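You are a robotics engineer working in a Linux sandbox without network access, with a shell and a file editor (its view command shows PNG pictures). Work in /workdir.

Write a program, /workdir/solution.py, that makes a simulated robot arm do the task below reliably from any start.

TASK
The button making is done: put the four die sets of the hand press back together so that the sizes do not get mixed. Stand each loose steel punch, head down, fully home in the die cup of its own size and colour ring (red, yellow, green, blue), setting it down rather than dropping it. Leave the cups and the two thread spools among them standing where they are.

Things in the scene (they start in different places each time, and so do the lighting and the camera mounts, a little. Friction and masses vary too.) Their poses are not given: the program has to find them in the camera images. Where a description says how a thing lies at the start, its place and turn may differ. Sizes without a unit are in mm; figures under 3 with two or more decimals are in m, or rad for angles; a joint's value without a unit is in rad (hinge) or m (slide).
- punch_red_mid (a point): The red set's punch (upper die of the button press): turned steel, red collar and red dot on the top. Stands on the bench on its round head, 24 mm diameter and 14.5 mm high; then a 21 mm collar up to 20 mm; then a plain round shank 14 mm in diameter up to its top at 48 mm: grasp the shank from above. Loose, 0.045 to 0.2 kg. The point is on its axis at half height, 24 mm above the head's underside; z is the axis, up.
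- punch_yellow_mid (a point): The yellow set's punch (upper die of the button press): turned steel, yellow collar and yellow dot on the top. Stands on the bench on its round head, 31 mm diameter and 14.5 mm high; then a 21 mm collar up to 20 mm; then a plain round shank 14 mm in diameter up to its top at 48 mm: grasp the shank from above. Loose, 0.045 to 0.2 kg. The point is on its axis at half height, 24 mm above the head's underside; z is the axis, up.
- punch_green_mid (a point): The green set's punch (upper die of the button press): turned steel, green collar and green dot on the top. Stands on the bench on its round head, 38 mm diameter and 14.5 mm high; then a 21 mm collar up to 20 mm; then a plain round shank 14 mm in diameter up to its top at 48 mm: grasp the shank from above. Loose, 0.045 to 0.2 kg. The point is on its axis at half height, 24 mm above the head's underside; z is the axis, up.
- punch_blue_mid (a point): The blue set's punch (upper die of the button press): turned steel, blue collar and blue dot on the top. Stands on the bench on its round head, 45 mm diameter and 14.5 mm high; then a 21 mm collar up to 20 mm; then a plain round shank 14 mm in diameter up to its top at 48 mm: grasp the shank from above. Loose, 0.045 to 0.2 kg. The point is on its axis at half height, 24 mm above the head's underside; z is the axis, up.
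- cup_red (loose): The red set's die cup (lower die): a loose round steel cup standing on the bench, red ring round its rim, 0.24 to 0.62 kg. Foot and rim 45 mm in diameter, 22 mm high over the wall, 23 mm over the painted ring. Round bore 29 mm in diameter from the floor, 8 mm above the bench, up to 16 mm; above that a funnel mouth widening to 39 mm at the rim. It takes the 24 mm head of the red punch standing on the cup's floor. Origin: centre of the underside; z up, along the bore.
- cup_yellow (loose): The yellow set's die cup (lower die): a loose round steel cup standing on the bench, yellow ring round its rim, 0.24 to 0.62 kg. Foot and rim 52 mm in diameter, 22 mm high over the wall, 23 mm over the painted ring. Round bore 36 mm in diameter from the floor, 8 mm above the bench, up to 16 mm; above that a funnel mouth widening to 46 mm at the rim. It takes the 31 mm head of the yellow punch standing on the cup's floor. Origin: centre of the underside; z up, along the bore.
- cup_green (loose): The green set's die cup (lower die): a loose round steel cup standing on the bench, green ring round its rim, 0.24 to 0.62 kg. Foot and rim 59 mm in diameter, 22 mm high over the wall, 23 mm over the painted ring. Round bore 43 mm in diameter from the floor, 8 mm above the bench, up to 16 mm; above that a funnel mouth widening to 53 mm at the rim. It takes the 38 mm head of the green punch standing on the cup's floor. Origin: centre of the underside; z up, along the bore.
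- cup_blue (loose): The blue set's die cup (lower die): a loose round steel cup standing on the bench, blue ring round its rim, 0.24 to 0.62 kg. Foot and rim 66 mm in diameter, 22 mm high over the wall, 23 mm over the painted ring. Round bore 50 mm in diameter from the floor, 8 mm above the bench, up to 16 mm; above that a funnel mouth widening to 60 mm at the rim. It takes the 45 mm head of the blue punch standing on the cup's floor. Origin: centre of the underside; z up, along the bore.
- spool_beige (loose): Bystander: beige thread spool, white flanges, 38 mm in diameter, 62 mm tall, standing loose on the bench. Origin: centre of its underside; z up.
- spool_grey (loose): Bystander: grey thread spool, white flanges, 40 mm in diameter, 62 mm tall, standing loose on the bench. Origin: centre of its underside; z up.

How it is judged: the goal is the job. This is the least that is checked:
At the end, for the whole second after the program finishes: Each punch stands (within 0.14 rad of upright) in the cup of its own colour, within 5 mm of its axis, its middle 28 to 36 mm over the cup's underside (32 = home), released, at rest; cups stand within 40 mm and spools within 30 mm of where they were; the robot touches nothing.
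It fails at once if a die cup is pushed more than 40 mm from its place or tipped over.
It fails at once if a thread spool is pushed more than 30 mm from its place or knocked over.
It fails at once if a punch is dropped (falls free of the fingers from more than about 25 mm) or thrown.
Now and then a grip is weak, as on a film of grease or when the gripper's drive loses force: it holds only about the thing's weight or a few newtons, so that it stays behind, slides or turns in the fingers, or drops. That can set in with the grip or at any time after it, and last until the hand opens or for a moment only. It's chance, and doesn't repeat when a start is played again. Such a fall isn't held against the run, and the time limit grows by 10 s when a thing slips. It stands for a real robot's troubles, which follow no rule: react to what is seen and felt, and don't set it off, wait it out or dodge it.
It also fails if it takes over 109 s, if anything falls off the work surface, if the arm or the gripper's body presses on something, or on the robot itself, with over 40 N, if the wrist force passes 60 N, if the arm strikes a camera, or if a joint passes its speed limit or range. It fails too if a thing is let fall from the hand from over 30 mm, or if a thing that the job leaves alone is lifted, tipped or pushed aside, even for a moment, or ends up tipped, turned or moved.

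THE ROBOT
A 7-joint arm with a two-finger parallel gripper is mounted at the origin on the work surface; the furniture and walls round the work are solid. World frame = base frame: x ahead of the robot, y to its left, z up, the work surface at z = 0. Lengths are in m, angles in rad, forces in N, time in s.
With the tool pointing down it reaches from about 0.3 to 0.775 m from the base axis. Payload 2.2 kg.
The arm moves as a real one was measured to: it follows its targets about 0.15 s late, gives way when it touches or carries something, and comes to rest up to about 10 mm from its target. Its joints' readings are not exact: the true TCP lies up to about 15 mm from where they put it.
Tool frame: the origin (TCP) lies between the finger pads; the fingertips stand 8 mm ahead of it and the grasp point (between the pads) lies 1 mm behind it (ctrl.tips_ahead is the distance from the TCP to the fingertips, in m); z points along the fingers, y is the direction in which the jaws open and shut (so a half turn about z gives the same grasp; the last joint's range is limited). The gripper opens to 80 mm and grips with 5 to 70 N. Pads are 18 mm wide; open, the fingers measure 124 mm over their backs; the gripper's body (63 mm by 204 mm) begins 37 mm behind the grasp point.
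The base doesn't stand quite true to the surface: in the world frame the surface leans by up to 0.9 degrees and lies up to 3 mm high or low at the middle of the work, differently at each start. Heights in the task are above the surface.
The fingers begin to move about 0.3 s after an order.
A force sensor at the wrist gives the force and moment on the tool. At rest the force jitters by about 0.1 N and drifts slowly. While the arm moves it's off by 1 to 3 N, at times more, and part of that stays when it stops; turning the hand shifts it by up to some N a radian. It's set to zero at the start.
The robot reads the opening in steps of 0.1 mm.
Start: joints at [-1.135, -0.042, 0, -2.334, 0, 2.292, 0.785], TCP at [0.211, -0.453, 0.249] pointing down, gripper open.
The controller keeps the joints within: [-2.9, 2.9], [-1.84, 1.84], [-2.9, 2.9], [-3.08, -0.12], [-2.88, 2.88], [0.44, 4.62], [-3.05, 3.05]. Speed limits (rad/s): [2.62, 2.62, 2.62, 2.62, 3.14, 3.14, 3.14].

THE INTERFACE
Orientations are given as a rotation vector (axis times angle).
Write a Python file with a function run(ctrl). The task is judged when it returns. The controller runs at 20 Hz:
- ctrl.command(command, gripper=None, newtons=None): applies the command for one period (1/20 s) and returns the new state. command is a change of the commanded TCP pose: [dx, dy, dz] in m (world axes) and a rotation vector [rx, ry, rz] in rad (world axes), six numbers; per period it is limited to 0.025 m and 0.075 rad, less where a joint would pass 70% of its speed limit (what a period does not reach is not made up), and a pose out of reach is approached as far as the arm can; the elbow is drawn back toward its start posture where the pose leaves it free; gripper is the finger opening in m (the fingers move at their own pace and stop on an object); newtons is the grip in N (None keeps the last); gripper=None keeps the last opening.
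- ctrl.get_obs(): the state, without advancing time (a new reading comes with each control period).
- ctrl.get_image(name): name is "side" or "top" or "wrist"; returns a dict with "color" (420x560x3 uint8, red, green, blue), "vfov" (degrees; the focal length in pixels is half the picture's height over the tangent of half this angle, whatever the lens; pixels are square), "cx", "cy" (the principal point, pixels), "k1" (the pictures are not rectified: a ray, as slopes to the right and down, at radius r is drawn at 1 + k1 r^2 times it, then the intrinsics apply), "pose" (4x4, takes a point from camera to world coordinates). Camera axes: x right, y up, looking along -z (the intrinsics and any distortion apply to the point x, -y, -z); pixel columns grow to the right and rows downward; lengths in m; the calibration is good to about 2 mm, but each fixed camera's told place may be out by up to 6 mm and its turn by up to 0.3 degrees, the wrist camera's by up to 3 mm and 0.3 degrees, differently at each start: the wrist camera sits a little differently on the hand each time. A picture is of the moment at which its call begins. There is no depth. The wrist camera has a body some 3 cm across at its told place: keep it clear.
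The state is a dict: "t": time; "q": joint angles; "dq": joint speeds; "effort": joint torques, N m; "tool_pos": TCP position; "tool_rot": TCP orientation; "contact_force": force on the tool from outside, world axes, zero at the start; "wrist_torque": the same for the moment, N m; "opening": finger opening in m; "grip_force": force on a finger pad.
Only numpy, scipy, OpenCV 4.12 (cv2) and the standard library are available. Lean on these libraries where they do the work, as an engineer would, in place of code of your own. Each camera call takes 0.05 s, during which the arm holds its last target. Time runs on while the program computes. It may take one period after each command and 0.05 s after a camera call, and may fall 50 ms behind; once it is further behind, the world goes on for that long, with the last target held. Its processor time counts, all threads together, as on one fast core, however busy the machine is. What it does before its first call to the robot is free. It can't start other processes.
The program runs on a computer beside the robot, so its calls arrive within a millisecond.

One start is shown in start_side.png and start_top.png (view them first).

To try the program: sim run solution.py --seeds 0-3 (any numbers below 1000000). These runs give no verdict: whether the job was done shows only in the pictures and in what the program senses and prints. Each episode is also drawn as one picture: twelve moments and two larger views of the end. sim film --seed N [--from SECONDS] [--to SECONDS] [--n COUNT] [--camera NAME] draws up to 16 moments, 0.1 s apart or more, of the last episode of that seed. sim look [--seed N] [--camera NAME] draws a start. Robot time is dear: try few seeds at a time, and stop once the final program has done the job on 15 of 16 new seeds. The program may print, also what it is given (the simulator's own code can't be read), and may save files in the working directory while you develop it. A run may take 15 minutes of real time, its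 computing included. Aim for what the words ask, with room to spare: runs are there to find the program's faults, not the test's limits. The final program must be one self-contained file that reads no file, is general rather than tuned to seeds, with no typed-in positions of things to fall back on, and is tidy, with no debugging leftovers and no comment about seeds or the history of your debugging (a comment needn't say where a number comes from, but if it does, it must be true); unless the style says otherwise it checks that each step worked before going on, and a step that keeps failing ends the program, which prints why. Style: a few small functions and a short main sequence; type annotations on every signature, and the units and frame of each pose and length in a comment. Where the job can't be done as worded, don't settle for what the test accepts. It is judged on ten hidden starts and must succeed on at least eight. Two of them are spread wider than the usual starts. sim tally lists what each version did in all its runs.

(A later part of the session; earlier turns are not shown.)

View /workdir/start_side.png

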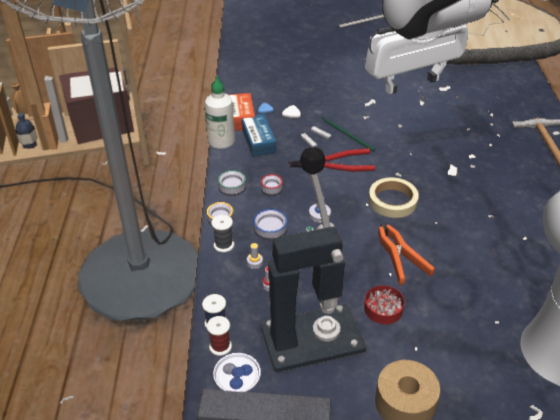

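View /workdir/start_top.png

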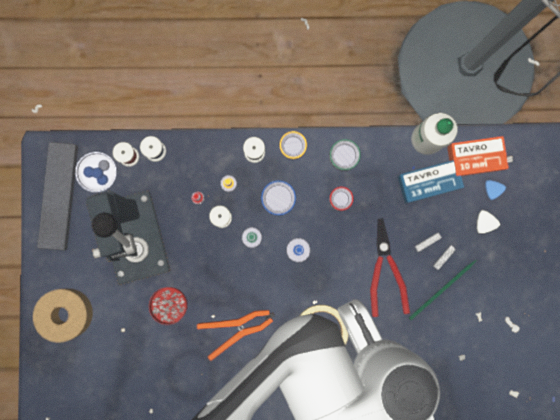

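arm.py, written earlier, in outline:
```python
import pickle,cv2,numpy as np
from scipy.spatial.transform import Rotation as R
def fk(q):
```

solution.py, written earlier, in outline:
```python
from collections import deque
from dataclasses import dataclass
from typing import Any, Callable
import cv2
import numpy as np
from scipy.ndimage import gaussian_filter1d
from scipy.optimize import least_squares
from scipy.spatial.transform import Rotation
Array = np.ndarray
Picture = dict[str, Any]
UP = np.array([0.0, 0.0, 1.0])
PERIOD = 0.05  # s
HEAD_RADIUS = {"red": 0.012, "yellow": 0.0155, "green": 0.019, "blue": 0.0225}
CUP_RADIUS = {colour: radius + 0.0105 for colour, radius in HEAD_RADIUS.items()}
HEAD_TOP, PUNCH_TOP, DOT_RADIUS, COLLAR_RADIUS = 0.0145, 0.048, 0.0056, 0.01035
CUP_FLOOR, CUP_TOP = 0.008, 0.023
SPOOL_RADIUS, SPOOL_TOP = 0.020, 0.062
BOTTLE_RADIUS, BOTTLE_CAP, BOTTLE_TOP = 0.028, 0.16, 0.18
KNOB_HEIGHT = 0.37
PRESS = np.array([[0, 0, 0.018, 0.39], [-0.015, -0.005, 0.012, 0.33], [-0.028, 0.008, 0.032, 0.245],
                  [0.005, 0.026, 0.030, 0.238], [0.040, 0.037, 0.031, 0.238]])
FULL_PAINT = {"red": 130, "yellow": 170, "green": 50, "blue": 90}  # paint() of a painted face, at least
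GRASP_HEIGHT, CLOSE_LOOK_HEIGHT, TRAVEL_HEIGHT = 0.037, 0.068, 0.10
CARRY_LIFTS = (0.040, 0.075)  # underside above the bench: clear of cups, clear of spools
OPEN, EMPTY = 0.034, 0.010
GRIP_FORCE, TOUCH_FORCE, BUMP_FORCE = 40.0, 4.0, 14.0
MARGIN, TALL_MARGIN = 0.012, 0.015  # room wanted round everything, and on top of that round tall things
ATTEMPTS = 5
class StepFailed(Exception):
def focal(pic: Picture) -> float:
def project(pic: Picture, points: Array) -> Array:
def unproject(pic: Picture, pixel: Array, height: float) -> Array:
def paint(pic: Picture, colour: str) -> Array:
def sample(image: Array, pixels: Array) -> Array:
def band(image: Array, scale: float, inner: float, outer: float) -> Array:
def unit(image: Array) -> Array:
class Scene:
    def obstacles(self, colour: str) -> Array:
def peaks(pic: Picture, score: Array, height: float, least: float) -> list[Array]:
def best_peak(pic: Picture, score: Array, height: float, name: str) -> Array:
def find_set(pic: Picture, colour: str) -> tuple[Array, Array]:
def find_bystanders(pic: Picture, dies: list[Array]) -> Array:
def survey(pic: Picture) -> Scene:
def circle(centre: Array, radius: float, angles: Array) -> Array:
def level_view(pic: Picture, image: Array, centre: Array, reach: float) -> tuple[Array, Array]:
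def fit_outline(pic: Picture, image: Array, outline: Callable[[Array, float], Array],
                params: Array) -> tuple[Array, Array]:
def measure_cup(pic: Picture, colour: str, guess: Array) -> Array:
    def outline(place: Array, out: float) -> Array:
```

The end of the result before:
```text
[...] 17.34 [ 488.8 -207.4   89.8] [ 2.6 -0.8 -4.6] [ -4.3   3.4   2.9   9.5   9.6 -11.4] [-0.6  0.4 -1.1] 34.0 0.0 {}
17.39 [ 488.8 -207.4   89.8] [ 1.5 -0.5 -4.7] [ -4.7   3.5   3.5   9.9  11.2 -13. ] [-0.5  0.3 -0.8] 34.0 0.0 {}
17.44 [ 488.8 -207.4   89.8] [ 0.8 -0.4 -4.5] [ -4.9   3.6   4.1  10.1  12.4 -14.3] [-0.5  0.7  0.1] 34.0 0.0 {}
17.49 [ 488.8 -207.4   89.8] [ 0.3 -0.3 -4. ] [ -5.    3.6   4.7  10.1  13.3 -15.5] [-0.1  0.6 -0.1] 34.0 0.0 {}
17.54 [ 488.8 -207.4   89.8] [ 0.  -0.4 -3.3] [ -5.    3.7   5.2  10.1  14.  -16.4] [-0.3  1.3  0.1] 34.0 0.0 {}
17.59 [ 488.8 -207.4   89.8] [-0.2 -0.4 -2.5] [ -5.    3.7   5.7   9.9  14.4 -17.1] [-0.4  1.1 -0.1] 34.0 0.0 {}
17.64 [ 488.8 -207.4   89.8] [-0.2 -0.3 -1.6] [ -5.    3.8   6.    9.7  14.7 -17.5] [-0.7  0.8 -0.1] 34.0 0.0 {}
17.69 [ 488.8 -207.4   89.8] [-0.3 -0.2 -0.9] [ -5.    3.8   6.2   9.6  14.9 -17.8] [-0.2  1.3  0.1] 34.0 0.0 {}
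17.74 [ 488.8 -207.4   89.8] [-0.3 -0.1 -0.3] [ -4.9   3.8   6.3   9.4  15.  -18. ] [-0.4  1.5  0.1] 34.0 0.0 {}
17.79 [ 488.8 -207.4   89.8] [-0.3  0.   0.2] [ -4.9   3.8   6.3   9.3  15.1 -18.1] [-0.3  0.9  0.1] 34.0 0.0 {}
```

```bash
cd /workdir; cat > ident.py <<'E'
import pickle,glob,numpy as np
from scipy.spatial.transform import Rotation as R
from scipy.optimize import least_squares
from arm import fk
from solution import orientation
np.set_printoptions(precision=4,suppress=True,linewidth=200)
def jac(q):
    F=fk(q);p=(F[6]@[0,0,.2112,1])[:3]
    return np.array([np.r_[np.cross(T[:3,2],p-T[:3,3]),T[:3,2]] for T in F]).T
def tcp(q):
    T=fk(q)[6];return (T@[0,0,.2112,1])[:3],R.from_matrix(T[:3,:3])*R.from_euler('z',-np.pi/4)
def load():
    out=[]
    log,_=pickle.load(open('d/p1.pkl','rb'));out.append([(o,p,R.from_rotvec(r)) for o,p,r in log if o['t']<14.5])
    log,_,_=pickle.load(open(glob.glob('d/r_001*')[0],'rb'));out.append([(o,p[:3]+t[:3],R.from_rotvec(t[3:])*orientation(p)) for o,p,t,k in log if o['t']<17.8])
    return out
if __name__=='__main__':
  import cv2
  for n,L in enumerate(load()):
    A=[];B=[]
    for i in range(2,len(L)-2):
        o,p,r=L[i];dq=o['dq'];J=jac(o['q'])
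        if abs(L[i+1][0]['t']-L[i-1][0]['t']-.1)>.01: continue
        ddq=(L[i+1][0]['dq']-L[i-1][0]['dq'])/.1
        e=np.r_[p-o['tool_pos'],(r*R.from_rotvec(o['tool_rot']).inv()).as_rotvec()]
        if i==2 or not A: z=np.zeros(7);ql=o['q']
        z=np.clip(z+(o['q']-ql)/.001,-1,1);ql=o['q']
        if (abs(dq)>.01).sum()<4: continue
        W=np.array([1,1,1,.3,.3,.3])
        A.append(np.c_[J*dq,J*z,J*ddq,J]*W[:,None]);B.append(e*W)
    A=np.vstack(A);B=np.hstack(B);x=np.linalg.lstsq(np.r_[A,1e-3*np.eye(28)],np.r_[B,np.zeros(28)],rcond=None)[0]
    print(x.reshape(4,7),np.std(A@x-B),np.std(B))
    # per joint hysteresis plot
    qc=L[0][0]['q'].copy();P=[]
    for o,p,r in L:
        for _ in range(2):
            a,b=tcp(qc);J=jac(qc);Ji=np.linalg.pinv(J);qc=qc+Ji@np.r_[p-a,(r*b.inv()).as_rotvec()]
        N=np.eye(7)-Ji@J;qc=qc+N@(np.eye(7)[2]*-qc[2])*.03
        P.append(np.r_[qc-o['q']-.15*o['dq'],o['dq']])
    P=np.array(P);I=np.full((1400,1000,3),255,np.uint8)
    for j in range(7):
        cv2.line(I,(0,100+200*j),(1000,100+200*j),(200,200,200))
        for v,c in((P[:,j]*5000,(0,0,255)),(np.clip(P[:,7+j]*600,-90,90),(255,0,0))):
            cv2.polylines(I,[np.int32(np.c_[np.arange(len(P))*3,100+200*j-v])],False,c)
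    cv2.imwrite(f'h{n}.png',I)
  cv2.imwrite('m.png',np.hstack([cv2.imread(f'h{n}.png') for n in (0,1)]))
E
python3 ident.py
```

View /workdir/m.png

```text
[[ 0.1102  0.1543  0.1426  0.1732  0.0818  0.2167  0.1919]
 [ 0.0025  0.006   0.0004  0.0006  0.0132  0.0082  0.0045]
 [ 0.0116  0.0153  0.0083  0.0124  0.0111  0.0177  0.0115]
 [ 0.0031 -0.0041 -0.005  -0.003   0.0045  0.002  -0.0098]] 0.00292612986210229 0.013840723675932925
[[ 0.124   0.1952  0.1332  0.2114  0.2686  0.2481  0.2191]
 [-0.0005  0.0065 -0.0013  0.0024  0.0094  0.0047  0.0099]
 [ 0.0114  0.0139  0.0126  0.0176  0.0027  0.0174  0.0152]
 [-0.0026 -0.0036  0.0016  0.0016 -0.0047 -0.0038  0.0048]] 0.0029022909887584836 0.013789491395597207
```

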